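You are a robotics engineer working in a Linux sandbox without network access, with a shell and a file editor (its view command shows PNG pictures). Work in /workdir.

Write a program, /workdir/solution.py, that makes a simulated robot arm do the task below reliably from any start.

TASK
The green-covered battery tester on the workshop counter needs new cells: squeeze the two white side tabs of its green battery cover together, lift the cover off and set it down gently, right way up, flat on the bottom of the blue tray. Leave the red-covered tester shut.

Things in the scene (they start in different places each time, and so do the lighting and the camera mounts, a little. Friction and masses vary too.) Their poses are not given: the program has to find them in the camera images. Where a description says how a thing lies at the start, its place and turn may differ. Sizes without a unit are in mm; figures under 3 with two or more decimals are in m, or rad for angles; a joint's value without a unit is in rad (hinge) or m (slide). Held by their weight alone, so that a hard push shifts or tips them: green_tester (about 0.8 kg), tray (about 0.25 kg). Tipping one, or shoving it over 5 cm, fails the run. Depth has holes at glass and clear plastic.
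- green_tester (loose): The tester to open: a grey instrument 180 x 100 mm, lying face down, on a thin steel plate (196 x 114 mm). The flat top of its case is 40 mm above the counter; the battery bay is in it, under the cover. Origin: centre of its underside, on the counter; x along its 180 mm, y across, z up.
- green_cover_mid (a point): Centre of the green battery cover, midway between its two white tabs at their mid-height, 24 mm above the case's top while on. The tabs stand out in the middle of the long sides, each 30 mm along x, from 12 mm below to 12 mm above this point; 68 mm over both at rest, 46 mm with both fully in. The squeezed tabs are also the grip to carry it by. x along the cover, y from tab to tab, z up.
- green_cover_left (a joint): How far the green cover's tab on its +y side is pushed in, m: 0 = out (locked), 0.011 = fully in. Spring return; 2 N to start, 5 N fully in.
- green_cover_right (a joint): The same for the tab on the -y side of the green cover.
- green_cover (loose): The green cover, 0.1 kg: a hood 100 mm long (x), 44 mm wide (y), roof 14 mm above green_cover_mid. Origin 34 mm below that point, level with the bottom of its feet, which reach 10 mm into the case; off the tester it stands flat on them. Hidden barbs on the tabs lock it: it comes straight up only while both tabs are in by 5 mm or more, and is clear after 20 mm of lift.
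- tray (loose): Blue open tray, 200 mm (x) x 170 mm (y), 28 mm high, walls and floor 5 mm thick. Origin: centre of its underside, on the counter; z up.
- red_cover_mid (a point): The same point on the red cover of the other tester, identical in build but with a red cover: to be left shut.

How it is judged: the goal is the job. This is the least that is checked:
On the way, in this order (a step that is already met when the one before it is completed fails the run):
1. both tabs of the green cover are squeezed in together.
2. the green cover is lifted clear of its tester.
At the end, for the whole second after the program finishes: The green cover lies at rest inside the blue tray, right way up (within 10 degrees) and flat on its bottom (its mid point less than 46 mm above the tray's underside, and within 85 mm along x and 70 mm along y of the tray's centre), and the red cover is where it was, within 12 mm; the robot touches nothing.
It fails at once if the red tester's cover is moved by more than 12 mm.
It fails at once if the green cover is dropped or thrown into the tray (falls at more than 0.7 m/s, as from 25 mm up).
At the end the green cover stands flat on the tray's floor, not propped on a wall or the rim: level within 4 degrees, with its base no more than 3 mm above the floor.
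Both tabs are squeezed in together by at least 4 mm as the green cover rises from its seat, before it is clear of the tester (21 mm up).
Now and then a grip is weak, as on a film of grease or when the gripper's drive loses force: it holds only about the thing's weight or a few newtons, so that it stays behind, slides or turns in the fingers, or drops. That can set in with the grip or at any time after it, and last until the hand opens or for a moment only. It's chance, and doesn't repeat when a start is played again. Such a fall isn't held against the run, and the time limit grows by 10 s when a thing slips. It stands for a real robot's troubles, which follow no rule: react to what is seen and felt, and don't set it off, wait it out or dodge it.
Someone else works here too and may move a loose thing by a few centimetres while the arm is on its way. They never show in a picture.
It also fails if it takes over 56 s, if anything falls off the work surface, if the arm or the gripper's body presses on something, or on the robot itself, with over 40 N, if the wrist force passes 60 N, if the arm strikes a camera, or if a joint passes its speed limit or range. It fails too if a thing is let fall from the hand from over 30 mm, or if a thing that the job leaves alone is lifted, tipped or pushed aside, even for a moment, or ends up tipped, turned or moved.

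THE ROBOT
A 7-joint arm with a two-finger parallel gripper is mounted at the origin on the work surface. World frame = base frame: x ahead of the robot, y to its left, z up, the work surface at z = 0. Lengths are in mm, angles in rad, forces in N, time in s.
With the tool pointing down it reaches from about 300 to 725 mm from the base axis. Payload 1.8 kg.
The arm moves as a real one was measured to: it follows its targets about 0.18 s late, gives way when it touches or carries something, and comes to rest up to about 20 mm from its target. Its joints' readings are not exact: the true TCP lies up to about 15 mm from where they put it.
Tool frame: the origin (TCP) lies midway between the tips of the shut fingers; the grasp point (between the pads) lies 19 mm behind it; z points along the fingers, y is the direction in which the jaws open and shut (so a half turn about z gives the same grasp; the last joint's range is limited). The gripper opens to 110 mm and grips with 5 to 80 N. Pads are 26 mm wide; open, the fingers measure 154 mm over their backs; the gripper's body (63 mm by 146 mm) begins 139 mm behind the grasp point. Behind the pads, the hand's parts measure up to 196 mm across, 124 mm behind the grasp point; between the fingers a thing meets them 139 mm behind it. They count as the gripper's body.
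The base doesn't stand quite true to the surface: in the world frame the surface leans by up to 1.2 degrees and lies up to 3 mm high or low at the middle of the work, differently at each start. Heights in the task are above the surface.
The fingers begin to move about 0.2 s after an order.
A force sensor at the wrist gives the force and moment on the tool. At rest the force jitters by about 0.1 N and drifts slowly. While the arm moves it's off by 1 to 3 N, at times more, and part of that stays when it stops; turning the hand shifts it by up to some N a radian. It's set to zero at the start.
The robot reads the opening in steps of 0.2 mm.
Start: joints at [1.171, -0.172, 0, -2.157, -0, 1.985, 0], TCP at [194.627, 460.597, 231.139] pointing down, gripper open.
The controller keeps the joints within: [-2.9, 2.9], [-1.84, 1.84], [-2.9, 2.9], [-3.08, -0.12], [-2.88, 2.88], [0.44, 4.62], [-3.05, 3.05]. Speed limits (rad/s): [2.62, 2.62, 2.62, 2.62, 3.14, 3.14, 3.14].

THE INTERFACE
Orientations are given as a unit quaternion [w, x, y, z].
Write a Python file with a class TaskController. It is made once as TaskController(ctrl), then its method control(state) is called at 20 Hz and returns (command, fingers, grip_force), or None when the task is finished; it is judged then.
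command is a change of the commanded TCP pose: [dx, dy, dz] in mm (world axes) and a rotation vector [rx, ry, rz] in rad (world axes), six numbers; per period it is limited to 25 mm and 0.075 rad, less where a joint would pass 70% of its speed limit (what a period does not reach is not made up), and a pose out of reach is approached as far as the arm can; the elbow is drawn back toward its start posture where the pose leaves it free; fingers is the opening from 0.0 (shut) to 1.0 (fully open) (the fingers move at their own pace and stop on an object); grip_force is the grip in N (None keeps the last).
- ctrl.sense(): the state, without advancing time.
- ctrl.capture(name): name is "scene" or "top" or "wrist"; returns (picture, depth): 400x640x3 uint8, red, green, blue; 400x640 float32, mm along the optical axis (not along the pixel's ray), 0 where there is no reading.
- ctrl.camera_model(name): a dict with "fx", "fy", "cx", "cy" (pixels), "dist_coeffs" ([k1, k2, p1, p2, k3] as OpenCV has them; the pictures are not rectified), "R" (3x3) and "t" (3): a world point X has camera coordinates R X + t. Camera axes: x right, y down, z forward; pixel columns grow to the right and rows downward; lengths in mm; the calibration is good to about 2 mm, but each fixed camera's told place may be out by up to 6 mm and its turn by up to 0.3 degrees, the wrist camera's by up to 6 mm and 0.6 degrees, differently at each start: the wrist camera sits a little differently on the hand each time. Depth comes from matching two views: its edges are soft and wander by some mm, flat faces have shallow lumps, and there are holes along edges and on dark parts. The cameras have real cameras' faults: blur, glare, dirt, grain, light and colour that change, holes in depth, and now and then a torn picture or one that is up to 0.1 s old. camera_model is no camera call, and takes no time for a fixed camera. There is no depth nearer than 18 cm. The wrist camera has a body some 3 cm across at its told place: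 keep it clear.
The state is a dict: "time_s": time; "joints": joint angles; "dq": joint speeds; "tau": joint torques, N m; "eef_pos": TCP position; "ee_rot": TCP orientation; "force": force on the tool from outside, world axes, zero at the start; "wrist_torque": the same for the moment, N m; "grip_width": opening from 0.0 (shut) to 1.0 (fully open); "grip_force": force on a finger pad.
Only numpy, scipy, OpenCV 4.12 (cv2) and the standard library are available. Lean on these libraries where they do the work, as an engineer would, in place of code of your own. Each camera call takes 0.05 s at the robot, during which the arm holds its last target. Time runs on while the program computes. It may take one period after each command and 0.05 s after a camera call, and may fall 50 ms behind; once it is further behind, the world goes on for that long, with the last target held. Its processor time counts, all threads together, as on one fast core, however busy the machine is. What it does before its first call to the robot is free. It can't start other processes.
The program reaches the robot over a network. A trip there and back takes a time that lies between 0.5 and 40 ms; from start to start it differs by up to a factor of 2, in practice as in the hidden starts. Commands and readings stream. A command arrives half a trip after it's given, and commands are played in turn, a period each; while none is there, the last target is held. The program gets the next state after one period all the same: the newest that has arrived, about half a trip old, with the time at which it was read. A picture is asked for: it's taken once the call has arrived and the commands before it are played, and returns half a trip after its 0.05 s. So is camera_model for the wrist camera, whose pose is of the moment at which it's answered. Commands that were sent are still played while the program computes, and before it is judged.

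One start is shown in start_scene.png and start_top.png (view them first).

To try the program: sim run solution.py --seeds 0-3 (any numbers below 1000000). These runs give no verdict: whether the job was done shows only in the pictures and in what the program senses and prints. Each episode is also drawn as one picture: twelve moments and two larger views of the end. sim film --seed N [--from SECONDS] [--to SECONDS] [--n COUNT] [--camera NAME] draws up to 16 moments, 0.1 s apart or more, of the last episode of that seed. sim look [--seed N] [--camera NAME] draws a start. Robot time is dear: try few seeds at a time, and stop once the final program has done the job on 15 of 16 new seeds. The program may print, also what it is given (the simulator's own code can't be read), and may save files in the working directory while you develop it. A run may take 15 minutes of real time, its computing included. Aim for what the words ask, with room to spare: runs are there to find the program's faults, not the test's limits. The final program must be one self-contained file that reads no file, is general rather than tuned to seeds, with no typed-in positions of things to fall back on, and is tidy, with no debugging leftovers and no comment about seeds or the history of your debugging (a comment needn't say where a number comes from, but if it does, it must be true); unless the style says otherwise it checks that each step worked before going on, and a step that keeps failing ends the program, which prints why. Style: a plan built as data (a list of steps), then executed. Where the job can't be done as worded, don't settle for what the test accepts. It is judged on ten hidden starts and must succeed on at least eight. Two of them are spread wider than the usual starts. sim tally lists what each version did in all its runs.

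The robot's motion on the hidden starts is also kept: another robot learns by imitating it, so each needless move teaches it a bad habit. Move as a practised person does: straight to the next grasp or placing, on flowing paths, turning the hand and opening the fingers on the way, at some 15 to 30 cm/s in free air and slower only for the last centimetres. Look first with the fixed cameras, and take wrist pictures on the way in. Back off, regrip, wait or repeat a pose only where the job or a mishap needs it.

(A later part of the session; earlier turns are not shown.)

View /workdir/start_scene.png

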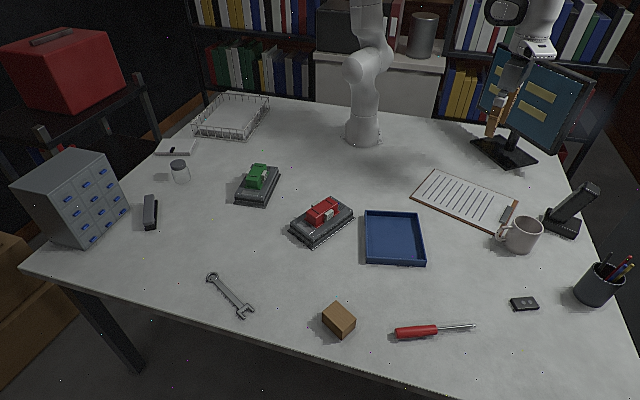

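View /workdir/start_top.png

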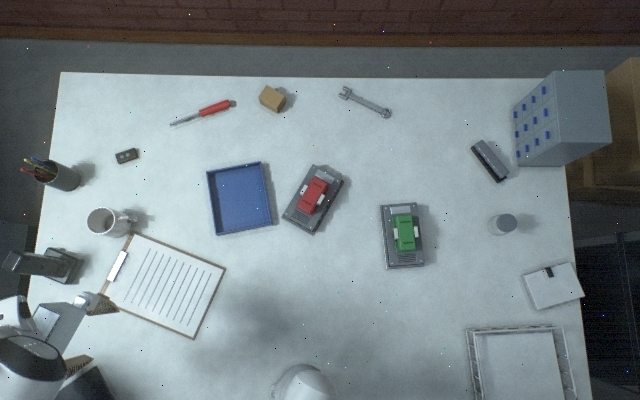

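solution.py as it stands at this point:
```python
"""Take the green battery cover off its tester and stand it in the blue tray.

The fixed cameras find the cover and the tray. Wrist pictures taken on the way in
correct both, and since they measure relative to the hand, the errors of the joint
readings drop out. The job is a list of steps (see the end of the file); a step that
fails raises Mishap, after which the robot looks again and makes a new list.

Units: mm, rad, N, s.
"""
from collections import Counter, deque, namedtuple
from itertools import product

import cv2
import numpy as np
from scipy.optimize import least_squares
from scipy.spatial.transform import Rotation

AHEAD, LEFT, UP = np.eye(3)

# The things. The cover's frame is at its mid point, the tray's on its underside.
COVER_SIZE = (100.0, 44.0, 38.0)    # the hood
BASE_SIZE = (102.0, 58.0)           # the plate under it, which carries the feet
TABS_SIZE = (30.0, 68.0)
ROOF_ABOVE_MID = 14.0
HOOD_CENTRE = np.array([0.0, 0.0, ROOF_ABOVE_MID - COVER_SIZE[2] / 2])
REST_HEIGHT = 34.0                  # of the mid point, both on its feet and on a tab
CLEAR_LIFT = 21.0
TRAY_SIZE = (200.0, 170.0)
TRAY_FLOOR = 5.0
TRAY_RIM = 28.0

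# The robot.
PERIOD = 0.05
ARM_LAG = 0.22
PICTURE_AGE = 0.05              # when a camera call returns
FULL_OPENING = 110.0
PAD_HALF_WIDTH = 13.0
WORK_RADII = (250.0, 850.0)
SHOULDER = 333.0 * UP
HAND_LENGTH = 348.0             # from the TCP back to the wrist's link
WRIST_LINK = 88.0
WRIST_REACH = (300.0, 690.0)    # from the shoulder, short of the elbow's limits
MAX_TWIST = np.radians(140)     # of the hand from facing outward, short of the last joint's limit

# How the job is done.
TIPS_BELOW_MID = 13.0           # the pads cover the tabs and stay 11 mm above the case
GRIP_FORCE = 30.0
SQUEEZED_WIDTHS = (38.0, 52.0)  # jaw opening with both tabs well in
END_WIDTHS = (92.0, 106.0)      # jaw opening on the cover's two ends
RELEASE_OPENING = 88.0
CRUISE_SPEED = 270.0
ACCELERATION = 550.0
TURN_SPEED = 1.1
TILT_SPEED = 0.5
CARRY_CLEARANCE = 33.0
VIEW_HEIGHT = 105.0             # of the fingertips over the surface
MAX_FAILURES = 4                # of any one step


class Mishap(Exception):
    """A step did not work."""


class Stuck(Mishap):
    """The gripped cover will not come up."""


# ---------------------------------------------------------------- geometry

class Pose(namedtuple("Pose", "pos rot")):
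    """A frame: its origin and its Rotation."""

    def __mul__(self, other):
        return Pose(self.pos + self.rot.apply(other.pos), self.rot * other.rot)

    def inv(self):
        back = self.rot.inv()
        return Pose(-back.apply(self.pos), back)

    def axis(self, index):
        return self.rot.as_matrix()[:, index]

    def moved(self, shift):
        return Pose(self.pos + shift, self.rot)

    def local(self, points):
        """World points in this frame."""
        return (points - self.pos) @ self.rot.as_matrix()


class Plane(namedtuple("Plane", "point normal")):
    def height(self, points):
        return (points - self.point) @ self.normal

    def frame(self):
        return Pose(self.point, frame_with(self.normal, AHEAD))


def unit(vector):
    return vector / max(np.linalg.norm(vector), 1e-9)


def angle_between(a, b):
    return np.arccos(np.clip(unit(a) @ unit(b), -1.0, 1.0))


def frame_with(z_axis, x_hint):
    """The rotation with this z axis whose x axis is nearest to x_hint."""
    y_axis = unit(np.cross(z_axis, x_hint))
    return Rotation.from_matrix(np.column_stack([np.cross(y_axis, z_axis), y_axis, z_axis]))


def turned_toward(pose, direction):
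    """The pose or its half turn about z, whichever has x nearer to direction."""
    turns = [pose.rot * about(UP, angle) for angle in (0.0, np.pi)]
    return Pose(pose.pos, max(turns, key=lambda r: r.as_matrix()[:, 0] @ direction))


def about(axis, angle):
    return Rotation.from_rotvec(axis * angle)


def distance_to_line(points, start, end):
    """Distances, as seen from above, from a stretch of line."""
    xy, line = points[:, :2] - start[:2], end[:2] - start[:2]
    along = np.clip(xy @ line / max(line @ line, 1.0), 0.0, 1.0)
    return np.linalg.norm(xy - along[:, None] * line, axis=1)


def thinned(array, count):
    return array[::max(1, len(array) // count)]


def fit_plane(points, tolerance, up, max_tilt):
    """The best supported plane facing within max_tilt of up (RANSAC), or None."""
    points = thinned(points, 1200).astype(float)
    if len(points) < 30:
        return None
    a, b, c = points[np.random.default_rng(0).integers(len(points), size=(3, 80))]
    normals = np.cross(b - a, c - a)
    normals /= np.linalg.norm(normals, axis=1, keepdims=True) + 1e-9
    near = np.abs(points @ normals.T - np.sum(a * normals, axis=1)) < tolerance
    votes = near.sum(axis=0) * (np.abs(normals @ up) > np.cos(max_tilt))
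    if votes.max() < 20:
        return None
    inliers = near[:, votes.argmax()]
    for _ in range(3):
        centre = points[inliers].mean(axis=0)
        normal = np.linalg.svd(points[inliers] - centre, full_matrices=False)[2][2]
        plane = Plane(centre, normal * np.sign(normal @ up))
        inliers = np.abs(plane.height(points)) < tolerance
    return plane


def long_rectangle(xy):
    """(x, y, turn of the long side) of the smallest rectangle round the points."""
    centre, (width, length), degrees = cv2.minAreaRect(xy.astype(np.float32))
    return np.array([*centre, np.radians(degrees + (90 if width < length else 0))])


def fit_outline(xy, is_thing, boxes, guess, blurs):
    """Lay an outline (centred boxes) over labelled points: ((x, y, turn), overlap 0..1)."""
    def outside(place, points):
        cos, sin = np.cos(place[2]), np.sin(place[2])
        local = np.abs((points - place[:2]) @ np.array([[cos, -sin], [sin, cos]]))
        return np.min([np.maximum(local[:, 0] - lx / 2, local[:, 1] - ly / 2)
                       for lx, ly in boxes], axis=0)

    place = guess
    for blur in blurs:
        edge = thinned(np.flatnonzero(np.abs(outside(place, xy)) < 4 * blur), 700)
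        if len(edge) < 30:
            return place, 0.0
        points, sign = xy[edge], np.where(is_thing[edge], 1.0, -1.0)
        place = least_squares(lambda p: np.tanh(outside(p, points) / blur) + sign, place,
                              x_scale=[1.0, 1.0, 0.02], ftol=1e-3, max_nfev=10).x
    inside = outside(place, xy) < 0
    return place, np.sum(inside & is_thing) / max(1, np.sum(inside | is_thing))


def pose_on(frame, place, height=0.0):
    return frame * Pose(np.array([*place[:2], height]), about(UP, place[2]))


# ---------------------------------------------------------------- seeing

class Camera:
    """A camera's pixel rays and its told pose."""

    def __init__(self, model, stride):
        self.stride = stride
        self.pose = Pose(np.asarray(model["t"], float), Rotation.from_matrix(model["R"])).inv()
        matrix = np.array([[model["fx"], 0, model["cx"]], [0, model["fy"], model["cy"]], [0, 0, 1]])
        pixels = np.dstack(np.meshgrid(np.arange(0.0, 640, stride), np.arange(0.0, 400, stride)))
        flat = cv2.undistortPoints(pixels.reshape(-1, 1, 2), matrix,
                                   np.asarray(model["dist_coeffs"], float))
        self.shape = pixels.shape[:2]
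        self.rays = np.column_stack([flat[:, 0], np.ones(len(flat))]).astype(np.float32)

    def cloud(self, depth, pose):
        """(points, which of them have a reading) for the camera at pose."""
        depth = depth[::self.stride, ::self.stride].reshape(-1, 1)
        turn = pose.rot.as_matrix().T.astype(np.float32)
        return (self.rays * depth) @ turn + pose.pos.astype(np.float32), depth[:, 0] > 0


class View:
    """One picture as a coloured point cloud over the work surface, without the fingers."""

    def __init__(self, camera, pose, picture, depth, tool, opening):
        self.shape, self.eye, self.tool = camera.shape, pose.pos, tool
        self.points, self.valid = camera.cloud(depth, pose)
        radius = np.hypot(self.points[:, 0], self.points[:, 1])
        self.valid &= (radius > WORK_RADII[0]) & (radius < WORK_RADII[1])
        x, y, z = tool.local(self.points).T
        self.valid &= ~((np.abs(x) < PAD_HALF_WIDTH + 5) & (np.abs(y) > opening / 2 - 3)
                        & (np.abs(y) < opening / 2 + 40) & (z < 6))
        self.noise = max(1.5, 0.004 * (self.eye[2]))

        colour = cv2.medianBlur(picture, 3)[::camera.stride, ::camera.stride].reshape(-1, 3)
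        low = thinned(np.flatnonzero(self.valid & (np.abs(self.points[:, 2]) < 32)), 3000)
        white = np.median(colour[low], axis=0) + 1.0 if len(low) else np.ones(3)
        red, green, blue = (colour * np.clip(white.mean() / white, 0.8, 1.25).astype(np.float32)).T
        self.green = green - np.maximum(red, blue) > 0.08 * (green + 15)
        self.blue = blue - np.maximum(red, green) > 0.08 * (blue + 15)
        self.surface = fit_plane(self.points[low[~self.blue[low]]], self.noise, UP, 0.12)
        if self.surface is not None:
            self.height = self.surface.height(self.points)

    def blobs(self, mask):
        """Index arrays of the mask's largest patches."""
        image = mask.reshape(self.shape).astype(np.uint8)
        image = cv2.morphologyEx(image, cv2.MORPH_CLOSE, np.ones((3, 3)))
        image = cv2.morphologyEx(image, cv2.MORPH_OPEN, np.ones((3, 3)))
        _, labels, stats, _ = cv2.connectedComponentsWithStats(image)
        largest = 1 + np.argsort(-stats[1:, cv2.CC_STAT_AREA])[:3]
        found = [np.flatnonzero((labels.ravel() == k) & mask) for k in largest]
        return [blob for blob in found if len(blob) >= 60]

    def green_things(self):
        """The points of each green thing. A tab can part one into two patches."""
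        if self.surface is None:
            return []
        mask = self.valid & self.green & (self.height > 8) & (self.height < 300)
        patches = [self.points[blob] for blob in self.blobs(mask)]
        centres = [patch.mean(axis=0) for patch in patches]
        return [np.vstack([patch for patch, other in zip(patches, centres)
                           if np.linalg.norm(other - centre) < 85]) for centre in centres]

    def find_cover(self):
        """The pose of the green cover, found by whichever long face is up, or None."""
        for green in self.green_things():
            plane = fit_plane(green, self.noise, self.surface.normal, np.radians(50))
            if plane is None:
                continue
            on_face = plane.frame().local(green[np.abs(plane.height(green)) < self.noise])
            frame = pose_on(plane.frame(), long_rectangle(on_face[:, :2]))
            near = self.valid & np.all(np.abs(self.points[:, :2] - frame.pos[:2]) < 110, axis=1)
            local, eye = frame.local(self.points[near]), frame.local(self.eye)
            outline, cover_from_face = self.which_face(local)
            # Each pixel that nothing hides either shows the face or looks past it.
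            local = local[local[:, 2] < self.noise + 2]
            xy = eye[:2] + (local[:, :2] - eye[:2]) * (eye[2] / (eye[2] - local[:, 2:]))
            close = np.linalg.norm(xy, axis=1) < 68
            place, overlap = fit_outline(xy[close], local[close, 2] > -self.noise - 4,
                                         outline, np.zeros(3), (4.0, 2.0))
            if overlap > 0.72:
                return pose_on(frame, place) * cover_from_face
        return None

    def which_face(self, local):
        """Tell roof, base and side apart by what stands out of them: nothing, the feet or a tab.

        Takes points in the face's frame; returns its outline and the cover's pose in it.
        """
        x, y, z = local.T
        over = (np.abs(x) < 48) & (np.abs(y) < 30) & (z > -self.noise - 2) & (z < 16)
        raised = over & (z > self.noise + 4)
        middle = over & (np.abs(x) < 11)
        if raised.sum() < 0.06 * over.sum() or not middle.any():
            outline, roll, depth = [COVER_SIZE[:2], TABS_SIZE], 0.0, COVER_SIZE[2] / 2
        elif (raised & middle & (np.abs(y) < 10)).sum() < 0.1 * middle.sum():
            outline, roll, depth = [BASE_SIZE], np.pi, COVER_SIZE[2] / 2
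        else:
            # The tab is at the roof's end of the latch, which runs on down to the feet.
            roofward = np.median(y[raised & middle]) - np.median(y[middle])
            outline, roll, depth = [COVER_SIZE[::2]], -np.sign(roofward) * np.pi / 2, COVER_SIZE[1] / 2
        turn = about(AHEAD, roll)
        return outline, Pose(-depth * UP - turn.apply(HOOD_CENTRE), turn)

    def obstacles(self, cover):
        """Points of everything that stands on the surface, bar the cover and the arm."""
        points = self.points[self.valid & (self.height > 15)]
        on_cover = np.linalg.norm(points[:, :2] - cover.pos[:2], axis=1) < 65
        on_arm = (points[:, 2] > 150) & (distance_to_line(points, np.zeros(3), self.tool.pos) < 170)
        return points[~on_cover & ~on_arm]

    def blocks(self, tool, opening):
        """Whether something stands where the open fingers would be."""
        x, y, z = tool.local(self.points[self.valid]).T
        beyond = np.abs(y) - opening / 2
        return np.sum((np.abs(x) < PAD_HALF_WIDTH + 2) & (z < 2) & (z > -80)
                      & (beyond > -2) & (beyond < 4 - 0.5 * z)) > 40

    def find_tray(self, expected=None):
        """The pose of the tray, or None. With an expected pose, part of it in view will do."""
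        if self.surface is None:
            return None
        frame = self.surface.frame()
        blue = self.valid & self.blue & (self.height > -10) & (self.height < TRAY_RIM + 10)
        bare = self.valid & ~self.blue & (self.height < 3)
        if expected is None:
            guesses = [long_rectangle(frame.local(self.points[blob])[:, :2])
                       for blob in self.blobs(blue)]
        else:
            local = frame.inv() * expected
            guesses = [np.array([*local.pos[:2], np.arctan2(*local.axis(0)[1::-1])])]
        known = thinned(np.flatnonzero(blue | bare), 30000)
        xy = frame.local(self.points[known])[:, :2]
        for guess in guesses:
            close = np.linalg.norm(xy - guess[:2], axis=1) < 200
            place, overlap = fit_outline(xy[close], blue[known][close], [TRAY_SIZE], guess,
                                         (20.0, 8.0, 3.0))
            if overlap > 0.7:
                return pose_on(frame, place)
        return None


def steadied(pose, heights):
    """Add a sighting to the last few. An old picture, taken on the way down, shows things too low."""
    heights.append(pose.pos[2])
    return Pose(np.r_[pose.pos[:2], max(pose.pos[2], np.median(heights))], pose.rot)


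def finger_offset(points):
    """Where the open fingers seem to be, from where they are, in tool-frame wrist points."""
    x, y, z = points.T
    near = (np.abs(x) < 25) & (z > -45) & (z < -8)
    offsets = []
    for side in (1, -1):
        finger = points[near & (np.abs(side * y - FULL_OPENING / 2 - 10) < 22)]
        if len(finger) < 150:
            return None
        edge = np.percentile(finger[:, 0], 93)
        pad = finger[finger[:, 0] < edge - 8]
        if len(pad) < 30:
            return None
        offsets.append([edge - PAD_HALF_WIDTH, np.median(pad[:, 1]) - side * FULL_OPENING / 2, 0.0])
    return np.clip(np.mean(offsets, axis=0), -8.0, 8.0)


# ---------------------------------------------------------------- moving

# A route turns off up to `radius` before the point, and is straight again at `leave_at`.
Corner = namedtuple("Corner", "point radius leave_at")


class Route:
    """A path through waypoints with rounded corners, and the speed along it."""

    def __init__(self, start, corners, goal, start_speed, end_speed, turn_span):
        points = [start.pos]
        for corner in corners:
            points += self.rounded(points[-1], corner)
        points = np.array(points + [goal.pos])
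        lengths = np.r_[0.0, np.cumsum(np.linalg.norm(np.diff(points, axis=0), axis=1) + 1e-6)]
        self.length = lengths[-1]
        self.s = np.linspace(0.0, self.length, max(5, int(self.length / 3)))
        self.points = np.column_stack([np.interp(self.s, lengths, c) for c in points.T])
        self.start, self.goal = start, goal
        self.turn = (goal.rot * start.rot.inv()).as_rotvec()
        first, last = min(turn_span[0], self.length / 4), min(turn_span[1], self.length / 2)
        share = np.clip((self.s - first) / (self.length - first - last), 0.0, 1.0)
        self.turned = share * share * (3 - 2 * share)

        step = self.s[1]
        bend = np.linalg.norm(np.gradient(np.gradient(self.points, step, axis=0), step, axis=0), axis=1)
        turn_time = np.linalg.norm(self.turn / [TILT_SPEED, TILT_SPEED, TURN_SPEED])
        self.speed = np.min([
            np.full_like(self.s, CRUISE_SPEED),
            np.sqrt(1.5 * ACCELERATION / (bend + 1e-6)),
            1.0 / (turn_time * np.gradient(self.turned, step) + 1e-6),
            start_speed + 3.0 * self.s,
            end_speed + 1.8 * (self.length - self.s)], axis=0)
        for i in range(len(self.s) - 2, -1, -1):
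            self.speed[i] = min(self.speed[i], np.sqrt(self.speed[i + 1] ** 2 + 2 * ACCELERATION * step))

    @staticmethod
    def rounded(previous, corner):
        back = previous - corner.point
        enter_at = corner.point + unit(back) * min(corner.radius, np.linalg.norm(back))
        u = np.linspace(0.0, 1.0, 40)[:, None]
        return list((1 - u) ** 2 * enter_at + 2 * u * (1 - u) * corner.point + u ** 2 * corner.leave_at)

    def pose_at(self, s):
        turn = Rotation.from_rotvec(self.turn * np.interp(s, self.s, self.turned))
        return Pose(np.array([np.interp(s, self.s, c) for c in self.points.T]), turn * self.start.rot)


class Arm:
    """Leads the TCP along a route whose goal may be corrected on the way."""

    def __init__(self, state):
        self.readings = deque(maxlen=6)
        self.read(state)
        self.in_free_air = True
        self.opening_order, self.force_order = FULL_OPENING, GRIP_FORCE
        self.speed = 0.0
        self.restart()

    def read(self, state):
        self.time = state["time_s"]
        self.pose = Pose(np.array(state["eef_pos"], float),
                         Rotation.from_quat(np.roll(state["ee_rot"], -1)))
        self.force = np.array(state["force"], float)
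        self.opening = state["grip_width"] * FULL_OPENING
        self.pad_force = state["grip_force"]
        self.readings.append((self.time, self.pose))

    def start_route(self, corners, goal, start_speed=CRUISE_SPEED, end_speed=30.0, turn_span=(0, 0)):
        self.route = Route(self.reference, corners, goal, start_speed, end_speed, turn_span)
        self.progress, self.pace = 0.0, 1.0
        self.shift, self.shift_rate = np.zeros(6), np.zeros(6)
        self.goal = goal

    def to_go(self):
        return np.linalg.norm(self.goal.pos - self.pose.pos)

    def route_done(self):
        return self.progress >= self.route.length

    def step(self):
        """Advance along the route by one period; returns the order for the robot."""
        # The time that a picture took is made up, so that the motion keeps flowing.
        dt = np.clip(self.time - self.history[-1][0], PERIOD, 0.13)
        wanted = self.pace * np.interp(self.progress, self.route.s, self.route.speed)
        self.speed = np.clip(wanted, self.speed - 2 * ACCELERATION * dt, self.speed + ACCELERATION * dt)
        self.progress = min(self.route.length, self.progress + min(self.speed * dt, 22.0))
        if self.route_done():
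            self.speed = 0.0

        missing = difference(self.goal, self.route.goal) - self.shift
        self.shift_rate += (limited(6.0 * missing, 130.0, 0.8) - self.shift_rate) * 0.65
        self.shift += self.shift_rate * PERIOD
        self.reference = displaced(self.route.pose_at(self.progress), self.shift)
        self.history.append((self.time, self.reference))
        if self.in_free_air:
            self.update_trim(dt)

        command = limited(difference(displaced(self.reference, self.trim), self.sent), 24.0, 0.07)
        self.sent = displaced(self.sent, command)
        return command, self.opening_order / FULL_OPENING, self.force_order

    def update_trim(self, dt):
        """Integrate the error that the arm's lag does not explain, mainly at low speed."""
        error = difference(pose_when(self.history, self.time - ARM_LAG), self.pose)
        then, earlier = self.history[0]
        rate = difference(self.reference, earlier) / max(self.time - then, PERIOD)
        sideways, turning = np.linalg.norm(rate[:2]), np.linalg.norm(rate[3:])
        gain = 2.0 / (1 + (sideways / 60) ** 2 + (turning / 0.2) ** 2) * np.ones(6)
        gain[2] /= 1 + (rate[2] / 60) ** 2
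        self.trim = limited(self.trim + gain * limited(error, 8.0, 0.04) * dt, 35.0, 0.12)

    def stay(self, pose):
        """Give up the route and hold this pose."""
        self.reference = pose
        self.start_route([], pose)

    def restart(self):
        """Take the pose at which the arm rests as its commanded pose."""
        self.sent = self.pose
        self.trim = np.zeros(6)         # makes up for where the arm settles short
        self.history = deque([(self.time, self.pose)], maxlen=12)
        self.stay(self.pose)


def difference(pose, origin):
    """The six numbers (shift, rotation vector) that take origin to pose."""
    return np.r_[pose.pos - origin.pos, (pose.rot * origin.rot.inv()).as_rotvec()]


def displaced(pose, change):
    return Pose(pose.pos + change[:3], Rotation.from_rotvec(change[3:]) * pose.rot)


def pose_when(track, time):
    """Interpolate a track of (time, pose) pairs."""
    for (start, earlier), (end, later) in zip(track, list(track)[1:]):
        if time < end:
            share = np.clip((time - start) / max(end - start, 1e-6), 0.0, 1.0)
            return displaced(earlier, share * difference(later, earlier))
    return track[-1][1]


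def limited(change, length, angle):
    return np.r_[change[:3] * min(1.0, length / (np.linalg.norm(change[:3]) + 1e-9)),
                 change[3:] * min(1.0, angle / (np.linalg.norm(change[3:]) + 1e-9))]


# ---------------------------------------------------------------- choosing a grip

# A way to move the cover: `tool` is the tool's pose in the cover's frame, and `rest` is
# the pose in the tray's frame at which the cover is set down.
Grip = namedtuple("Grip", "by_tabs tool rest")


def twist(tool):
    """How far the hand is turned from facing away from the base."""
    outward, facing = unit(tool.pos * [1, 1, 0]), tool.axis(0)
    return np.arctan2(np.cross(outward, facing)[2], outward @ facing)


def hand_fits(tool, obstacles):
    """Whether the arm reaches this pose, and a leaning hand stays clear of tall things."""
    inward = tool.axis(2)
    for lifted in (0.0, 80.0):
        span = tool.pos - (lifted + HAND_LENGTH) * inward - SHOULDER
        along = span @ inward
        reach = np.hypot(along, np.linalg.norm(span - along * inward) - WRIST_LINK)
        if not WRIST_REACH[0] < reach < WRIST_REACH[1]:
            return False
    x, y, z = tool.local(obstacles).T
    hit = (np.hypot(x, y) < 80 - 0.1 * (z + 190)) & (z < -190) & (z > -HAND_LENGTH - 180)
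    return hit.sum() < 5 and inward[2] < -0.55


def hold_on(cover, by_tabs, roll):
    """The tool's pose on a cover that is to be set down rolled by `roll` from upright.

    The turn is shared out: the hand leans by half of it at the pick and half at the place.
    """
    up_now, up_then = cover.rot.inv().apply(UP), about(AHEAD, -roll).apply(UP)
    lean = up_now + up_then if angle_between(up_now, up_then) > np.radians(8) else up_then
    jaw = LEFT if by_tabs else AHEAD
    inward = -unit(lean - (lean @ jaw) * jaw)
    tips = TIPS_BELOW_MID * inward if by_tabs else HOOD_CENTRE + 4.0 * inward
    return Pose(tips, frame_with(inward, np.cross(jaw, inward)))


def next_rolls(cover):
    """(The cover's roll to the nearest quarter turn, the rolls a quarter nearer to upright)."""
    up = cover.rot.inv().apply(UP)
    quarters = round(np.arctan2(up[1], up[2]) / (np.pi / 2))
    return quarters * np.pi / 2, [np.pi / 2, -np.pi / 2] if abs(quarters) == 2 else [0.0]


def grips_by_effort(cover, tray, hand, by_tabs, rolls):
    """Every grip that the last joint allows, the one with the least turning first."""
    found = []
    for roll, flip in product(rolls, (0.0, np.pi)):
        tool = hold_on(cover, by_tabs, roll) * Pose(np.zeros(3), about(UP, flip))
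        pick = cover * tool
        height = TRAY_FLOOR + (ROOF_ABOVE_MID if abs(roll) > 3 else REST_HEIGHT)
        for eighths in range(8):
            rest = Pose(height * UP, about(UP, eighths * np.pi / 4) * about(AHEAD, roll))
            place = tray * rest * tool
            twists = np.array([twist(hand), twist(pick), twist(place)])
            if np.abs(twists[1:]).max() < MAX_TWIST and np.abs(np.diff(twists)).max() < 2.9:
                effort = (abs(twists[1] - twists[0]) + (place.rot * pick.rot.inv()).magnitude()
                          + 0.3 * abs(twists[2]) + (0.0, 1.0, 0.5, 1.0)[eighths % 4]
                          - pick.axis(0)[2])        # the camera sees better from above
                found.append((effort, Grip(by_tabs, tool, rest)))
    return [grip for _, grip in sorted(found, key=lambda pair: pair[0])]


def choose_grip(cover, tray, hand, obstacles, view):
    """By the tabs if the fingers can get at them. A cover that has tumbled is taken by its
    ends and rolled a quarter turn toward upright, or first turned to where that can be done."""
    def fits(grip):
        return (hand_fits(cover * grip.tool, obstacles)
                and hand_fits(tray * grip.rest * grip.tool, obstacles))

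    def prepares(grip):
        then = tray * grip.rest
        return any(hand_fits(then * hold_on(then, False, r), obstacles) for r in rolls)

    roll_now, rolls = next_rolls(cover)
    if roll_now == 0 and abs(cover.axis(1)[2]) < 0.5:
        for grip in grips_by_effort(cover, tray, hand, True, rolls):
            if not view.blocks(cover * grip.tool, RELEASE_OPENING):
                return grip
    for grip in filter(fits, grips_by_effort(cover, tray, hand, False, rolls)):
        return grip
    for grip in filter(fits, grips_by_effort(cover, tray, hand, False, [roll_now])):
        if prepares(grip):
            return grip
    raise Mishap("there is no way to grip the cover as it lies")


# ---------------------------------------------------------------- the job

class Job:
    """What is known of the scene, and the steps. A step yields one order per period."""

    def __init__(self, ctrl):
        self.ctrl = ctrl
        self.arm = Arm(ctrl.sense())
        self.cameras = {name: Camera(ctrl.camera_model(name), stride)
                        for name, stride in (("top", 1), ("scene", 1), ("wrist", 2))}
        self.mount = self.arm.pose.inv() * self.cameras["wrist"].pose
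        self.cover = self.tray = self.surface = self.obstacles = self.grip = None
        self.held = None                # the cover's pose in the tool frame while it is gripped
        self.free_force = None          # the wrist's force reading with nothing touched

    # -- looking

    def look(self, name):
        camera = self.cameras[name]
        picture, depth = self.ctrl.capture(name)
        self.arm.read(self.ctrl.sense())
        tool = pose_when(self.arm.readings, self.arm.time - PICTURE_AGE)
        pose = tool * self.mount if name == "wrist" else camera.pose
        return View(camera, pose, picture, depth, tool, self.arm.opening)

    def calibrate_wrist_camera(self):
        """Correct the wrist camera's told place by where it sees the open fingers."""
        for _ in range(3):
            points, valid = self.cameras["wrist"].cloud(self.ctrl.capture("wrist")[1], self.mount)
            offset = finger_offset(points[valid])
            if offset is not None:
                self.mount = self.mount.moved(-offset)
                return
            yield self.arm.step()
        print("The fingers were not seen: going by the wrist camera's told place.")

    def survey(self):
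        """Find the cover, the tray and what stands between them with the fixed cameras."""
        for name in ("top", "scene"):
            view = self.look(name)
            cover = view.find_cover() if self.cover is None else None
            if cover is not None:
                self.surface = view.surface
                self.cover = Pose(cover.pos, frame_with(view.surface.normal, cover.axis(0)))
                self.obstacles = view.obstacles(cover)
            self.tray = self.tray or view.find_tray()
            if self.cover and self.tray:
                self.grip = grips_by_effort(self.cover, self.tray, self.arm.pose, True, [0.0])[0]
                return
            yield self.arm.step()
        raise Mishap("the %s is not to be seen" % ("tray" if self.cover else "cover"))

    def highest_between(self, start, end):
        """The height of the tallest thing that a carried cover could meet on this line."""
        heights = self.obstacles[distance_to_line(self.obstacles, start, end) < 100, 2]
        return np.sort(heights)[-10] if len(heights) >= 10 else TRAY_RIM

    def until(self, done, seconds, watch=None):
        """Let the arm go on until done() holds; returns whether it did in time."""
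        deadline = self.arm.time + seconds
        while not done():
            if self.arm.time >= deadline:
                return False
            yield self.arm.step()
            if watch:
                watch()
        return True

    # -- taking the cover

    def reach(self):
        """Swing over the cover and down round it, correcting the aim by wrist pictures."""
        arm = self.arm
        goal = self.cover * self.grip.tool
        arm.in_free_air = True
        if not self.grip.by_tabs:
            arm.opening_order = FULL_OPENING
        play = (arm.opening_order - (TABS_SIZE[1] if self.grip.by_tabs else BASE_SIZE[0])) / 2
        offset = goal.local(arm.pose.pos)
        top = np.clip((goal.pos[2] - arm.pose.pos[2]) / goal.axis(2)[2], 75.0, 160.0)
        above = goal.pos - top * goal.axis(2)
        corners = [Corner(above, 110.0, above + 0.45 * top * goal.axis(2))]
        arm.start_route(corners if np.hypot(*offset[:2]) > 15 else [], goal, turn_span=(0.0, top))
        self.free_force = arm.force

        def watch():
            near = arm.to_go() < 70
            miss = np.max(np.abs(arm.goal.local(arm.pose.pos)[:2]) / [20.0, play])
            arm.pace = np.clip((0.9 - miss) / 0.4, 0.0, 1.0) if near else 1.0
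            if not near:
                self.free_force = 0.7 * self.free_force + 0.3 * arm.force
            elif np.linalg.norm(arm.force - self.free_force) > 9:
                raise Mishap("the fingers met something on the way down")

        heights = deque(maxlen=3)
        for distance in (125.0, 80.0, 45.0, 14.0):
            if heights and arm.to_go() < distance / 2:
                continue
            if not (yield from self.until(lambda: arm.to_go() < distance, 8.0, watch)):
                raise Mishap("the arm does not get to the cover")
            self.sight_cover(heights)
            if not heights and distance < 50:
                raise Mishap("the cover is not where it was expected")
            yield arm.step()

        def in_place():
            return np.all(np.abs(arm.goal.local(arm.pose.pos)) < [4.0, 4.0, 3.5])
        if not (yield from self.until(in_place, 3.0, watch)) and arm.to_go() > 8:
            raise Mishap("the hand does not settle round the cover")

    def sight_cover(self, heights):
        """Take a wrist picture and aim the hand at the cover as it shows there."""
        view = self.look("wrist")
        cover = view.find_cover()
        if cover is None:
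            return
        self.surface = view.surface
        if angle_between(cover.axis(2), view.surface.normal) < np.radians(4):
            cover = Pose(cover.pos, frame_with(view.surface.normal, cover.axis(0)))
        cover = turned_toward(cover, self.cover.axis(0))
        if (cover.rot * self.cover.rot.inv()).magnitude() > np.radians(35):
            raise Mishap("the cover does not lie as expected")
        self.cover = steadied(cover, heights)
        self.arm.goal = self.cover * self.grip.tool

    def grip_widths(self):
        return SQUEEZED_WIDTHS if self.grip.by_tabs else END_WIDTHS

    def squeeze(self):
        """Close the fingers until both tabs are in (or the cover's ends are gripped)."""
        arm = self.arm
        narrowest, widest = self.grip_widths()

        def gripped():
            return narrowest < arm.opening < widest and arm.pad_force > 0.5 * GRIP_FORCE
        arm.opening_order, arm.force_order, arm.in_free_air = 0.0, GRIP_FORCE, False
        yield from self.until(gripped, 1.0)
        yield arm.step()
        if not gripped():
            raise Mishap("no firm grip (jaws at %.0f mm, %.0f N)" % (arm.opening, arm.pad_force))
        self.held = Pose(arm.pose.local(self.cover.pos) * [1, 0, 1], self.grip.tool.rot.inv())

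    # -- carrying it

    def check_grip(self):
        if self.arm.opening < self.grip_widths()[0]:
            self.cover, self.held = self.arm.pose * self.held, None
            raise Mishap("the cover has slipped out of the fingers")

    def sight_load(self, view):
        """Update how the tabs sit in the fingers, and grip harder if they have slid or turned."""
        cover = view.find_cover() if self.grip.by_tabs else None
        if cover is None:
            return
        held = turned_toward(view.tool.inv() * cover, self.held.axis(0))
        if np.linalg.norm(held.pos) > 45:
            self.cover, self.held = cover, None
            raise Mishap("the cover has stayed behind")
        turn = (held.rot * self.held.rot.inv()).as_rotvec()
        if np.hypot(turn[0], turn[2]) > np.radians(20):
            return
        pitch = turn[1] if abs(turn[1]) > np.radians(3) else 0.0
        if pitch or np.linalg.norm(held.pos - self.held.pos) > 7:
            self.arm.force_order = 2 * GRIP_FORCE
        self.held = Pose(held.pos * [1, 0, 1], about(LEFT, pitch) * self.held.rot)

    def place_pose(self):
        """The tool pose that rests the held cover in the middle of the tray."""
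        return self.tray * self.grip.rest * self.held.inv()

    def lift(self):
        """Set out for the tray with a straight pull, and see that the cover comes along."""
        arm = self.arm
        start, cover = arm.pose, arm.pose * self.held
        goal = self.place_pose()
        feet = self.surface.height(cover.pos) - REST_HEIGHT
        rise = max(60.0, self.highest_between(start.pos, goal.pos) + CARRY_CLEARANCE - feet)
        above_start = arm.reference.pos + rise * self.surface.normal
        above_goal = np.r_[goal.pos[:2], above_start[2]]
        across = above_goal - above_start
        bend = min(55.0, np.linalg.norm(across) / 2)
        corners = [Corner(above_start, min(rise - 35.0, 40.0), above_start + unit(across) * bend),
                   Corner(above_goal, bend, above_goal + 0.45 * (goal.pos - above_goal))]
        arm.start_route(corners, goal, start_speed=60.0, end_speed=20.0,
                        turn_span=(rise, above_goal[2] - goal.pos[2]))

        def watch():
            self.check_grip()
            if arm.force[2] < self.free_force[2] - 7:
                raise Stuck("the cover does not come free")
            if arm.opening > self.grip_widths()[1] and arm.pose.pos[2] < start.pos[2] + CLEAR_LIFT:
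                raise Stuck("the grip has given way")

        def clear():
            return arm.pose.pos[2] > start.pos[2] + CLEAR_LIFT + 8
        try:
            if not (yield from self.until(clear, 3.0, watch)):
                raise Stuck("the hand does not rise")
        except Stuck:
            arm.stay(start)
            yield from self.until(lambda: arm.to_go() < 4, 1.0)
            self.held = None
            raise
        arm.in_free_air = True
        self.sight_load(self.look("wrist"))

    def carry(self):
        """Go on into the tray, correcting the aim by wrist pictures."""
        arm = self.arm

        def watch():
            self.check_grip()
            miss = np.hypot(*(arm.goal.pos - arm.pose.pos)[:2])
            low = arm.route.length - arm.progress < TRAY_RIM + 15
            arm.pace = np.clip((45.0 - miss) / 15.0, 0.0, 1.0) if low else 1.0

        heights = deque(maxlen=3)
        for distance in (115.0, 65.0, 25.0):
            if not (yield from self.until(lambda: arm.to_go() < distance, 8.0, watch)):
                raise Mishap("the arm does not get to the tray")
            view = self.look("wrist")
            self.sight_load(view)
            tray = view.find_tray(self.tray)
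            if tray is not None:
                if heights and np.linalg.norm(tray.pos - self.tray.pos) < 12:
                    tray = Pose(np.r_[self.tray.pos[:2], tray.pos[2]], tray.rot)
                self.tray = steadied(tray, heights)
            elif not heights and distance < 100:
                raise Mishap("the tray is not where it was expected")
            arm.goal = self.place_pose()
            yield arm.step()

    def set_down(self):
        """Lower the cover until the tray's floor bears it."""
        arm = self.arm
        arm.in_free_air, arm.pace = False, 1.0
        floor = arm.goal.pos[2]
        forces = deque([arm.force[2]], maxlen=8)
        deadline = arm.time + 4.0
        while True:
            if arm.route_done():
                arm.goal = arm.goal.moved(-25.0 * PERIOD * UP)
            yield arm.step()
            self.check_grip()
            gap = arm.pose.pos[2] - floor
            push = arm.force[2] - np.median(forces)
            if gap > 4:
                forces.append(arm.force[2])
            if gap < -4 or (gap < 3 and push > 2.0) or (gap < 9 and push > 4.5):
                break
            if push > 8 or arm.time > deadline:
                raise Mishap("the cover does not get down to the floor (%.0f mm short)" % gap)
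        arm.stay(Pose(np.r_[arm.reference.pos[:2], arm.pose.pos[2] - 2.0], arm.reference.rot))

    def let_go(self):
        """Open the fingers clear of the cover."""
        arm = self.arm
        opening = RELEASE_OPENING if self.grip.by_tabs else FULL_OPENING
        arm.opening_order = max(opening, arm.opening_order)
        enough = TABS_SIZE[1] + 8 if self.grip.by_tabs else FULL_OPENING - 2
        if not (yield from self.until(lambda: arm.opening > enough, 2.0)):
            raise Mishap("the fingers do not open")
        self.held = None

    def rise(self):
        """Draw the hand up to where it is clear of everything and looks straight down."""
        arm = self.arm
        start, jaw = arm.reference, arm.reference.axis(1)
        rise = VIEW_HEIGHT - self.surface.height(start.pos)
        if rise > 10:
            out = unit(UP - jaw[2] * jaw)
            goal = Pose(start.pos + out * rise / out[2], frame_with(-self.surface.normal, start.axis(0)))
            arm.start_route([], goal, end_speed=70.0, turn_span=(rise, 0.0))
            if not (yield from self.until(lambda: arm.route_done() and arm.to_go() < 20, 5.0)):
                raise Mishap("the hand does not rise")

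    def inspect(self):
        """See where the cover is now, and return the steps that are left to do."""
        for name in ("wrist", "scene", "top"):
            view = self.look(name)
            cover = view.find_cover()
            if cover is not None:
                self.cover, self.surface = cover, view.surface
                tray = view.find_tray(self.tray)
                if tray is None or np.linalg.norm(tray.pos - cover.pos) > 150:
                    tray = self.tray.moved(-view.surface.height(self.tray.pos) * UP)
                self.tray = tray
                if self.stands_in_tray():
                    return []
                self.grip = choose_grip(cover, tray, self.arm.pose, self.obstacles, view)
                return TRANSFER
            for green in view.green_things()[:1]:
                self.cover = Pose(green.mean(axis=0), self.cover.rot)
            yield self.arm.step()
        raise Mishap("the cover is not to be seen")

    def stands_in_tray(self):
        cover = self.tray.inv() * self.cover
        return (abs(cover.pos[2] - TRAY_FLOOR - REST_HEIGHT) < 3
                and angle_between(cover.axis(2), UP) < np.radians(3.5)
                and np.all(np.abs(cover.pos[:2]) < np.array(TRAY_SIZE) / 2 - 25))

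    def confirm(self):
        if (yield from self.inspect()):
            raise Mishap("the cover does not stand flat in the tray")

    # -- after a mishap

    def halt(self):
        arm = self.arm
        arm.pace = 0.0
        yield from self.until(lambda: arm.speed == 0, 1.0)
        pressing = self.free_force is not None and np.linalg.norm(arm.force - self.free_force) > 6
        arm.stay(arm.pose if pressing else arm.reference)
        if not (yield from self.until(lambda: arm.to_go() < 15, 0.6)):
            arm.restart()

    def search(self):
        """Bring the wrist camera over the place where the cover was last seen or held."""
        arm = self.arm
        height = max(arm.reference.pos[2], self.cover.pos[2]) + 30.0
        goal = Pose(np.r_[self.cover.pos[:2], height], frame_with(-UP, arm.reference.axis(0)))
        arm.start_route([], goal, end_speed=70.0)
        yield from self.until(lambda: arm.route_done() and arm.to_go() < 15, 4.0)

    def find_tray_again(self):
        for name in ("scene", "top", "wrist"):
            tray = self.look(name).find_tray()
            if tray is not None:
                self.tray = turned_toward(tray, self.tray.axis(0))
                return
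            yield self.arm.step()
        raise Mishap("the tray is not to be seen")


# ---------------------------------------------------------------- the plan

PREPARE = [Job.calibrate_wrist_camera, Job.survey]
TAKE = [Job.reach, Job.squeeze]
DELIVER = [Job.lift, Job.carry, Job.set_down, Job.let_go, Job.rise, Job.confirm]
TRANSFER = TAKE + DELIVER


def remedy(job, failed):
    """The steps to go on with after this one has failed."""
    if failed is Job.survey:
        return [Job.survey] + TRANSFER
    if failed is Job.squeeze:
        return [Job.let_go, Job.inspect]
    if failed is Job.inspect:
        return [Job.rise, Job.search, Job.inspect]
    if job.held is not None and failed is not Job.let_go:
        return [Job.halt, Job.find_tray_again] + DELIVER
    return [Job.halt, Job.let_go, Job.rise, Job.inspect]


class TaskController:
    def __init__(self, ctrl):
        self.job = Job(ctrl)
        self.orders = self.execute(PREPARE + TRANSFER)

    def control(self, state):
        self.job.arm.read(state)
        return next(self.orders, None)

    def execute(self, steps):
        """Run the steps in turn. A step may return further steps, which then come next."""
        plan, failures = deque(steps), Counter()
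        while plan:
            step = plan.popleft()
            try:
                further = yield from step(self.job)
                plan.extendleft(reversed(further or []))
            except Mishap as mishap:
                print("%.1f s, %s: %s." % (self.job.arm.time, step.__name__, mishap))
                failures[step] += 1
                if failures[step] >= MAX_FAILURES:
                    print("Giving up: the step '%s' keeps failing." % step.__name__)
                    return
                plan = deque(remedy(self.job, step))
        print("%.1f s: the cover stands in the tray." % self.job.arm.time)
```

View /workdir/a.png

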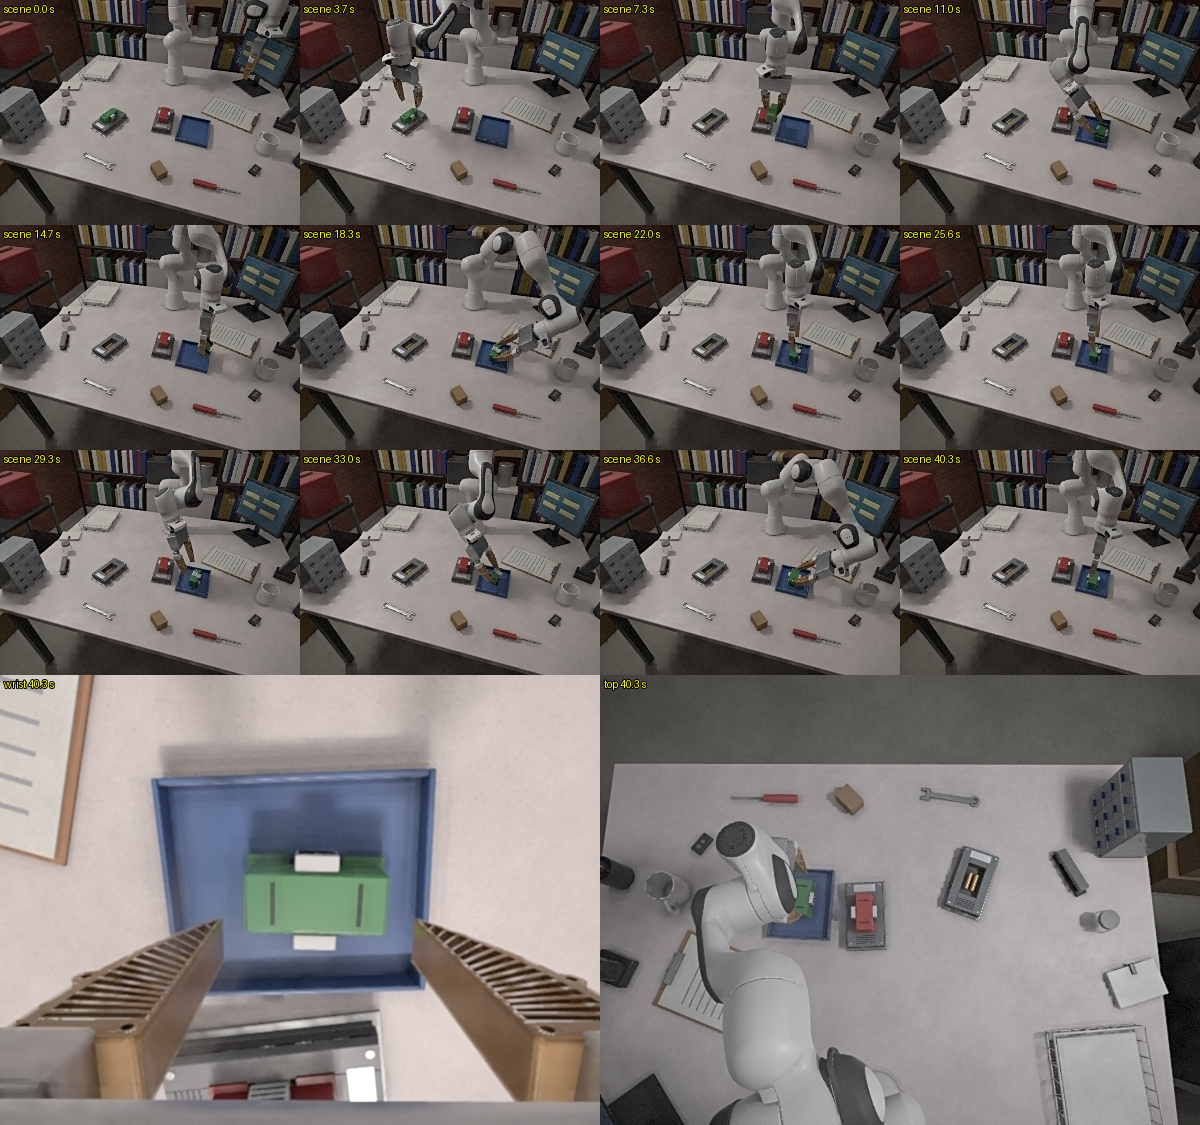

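```bash
cd /workdir; python3 - <<'E'
s=open('solution.py').read()
def rep(a,b):
    global s
    assert s.count(a)==1,(s.count(a),a)
    s=s.replace(a,b)
rep('''        return np.linalg.norm(self.goal.pos - self.pose.pos)

    def route_done(self):
        return self.progress >= self.route.length
''','''        return max(np.linalg.norm(self.goal.pos - self.pose.pos), self.route_left())

    def route_left(self):
        return self.route.length - self.progress

    def route_done(self):
        return self.route_left() <= 0
''')
rep('''            near = arm.to_go() < 70
            miss''','''            miss''')
rep('''0.0, 1.0) if near else 1.0
            if not near:''','''0.0, 1.0) if arm.route_left() < 42 else 1.0
            if arm.to_go() > 70:''')
rep('''            low = arm.route.length - arm.progress < TRAY_RIM + 15
''','''            low = arm.route_left() < TRAY_RIM + 15
''')
rep("-np.sign(roofward) * np.pi / 2,","np.copysign(np.pi / 2, -roofward),")
rep('''        """Points of everything that stands on the surface, bar the cover and the arm."""
        points = self.points[self.valid & (self.height > 15)]
''','''        """(x, y, height) of everything that stands on the surface, bar the cover and the arm."""
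        points = np.column_stack([self.points[:, :2], self.height])[self.valid & (self.height > 15)]
''')
open('solution.py','w').write(s)
E
cat > f_mix.py <<'E'

def fault(s,st,r,tag):
    a=s.job.arm;j=s.job;t=st['time_s']
    if not hasattr(s,'t0'): s.t0=None;s.over=False;print('MODE',MODE)
    if MODE=='weak0':
        if tag=='squeeze' and s.t0 is None: s.t0=t
        if s.t0 and r[1]>.5 and tag!='reach': s.over=True
        if s.t0 and not s.over: return r[0],.58,5
    if MODE=='weaklift':
        if tag=='lift' and s.t0 is None: s.t0=t
        if s.t0 and r[1]>.5: s.over=True
        if s.t0 and not s.over and t>s.t0+.1: return r[0],.58,5
    if MODE=='behind':
        if tag=='lift' and s.t0 is None: s.t0=t
        if s.t0 and s.t0+.42<t<s.t0+.7: return r[0],.68,r[2]
    if MODE=='weakair':
        if tag=='carry' and s.t0 is None: s.t0=t
        if s.t0 and r[1]>.5: s.over=True
        if s.t0 and not s.over: return r[0],.59,5
    return r
if MODE=='shift':
    _g=grips_by_effort;_n=[]
    def grips_by_effort(*a):
        if not _n:
            _n.append(1);JOB.cover=displaced(JOB.cover,np.array([-30,38,0,0,0,.2]));JOB.tray=displaced(JOB.tray,np.array([40,-35,0,0,0,-.15]))
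        return _g(*a)
E
rm data/r_*; i=25; for m in weak0 weaklift behind weakair shift; do (cat solution.py tail.py; echo "MODE='$m'"; cat f_mix.py) > dev_$m.py; sim run dev_$m.py --seeds $i | grep -v -e drawn -e '^1 run'; i=$((i+1)); done; cat solution.py tail.py f_drop.py > dev_drop.py; sim run dev_drop.py --seeds 21 | grep -v drawn
```

```text
seed 25: ran (10.96 s, 0.1 s of it while the program computed)
  peaks (forces smoothed over 0.04 s; joint_speed as a share of its limit): {'wrist_N': 3.72, 'joint_speed': 0.19}
  printed:
    data/r_49568.pkl
    MODE weak0
    4.6 s, squeeze: no firm grip (jaws at 64 mm, 2 N).
    9.7 s: the cover stands in the tray.
seed 26: ran (14.01 s, 0.1 s of it while the program computed)
  peaks (forces smoothed over 0.04 s; joint_speed as a share of its limit): {'wrist_N': 5.0, 'joint_speed': 0.25}
  printed:
    data/r_44575.pkl
    MODE weaklift
    5.2 s, lift: the grip has given way.
    12.7 s: the cover stands in the tray.
seed 27: ran (17.82 s, 0.05 s of it while the program computed)
  peaks (forces smoothed over 0.04 s; joint_speed as a share of its limit): {'wrist_N': 3.77, 'joint_speed': 0.36}; upsets: ['tray was moved 32 mm at 2.0 s']
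  printed:
    data/r_59367.pkl
    MODE behind
    4.7 s, carry: the cover has slipped out of the fingers.
    5.8 s, inspect: the cover is not to be seen.
    16.5 s: the cover stands in the tray.
seed 28: ran (10.8 s, 0.05 s of it while the program computed)
  peaks (forces smoothed over 0.04 s; joint_speed as a share of its limit): {'wrist_N': 2.31, 'joint_speed': 0.27}
  printed:
    data/r_70249.pkl
    MODE weakair
    9.5 s: the cover stands in the tray.
seed 29: ran (9.97 s, 0.1 s of it while the program computed)
  peaks (forces smoothed over 0.04 s; joint_speed as a share of its limit): {'wrist_N': 3.21, 'joint_speed': 0.19}
  printed:
    data/r_45102.pkl
    MODE shift
    8.7 s: the cover stands in the tray.
seed 21: ran (43.18 s, 0.2 s of it while the program computed)
  peaks (forces smoothed over 0.04 s; joint_speed as a share of its limit): {'wrist_N': 3.23, 'joint_speed': 0.48}
  printed:
    data/r_82157.pkl
    FAULT drop at 5.5167 0.6300256102326988 [ 536.6958392  -162.89471126  121.41992722]
    6.2 s, carry: the cover has slipped out of the fingers.
    18.7 s, confirm: the cover does not stand flat in the tray.
    26.5 s, confirm: the cover does not stand flat in the tray.
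    29.5 s, reach: the cover does not lie as expected.
    41.7 s: the cover stands in the tray.
1 run
```

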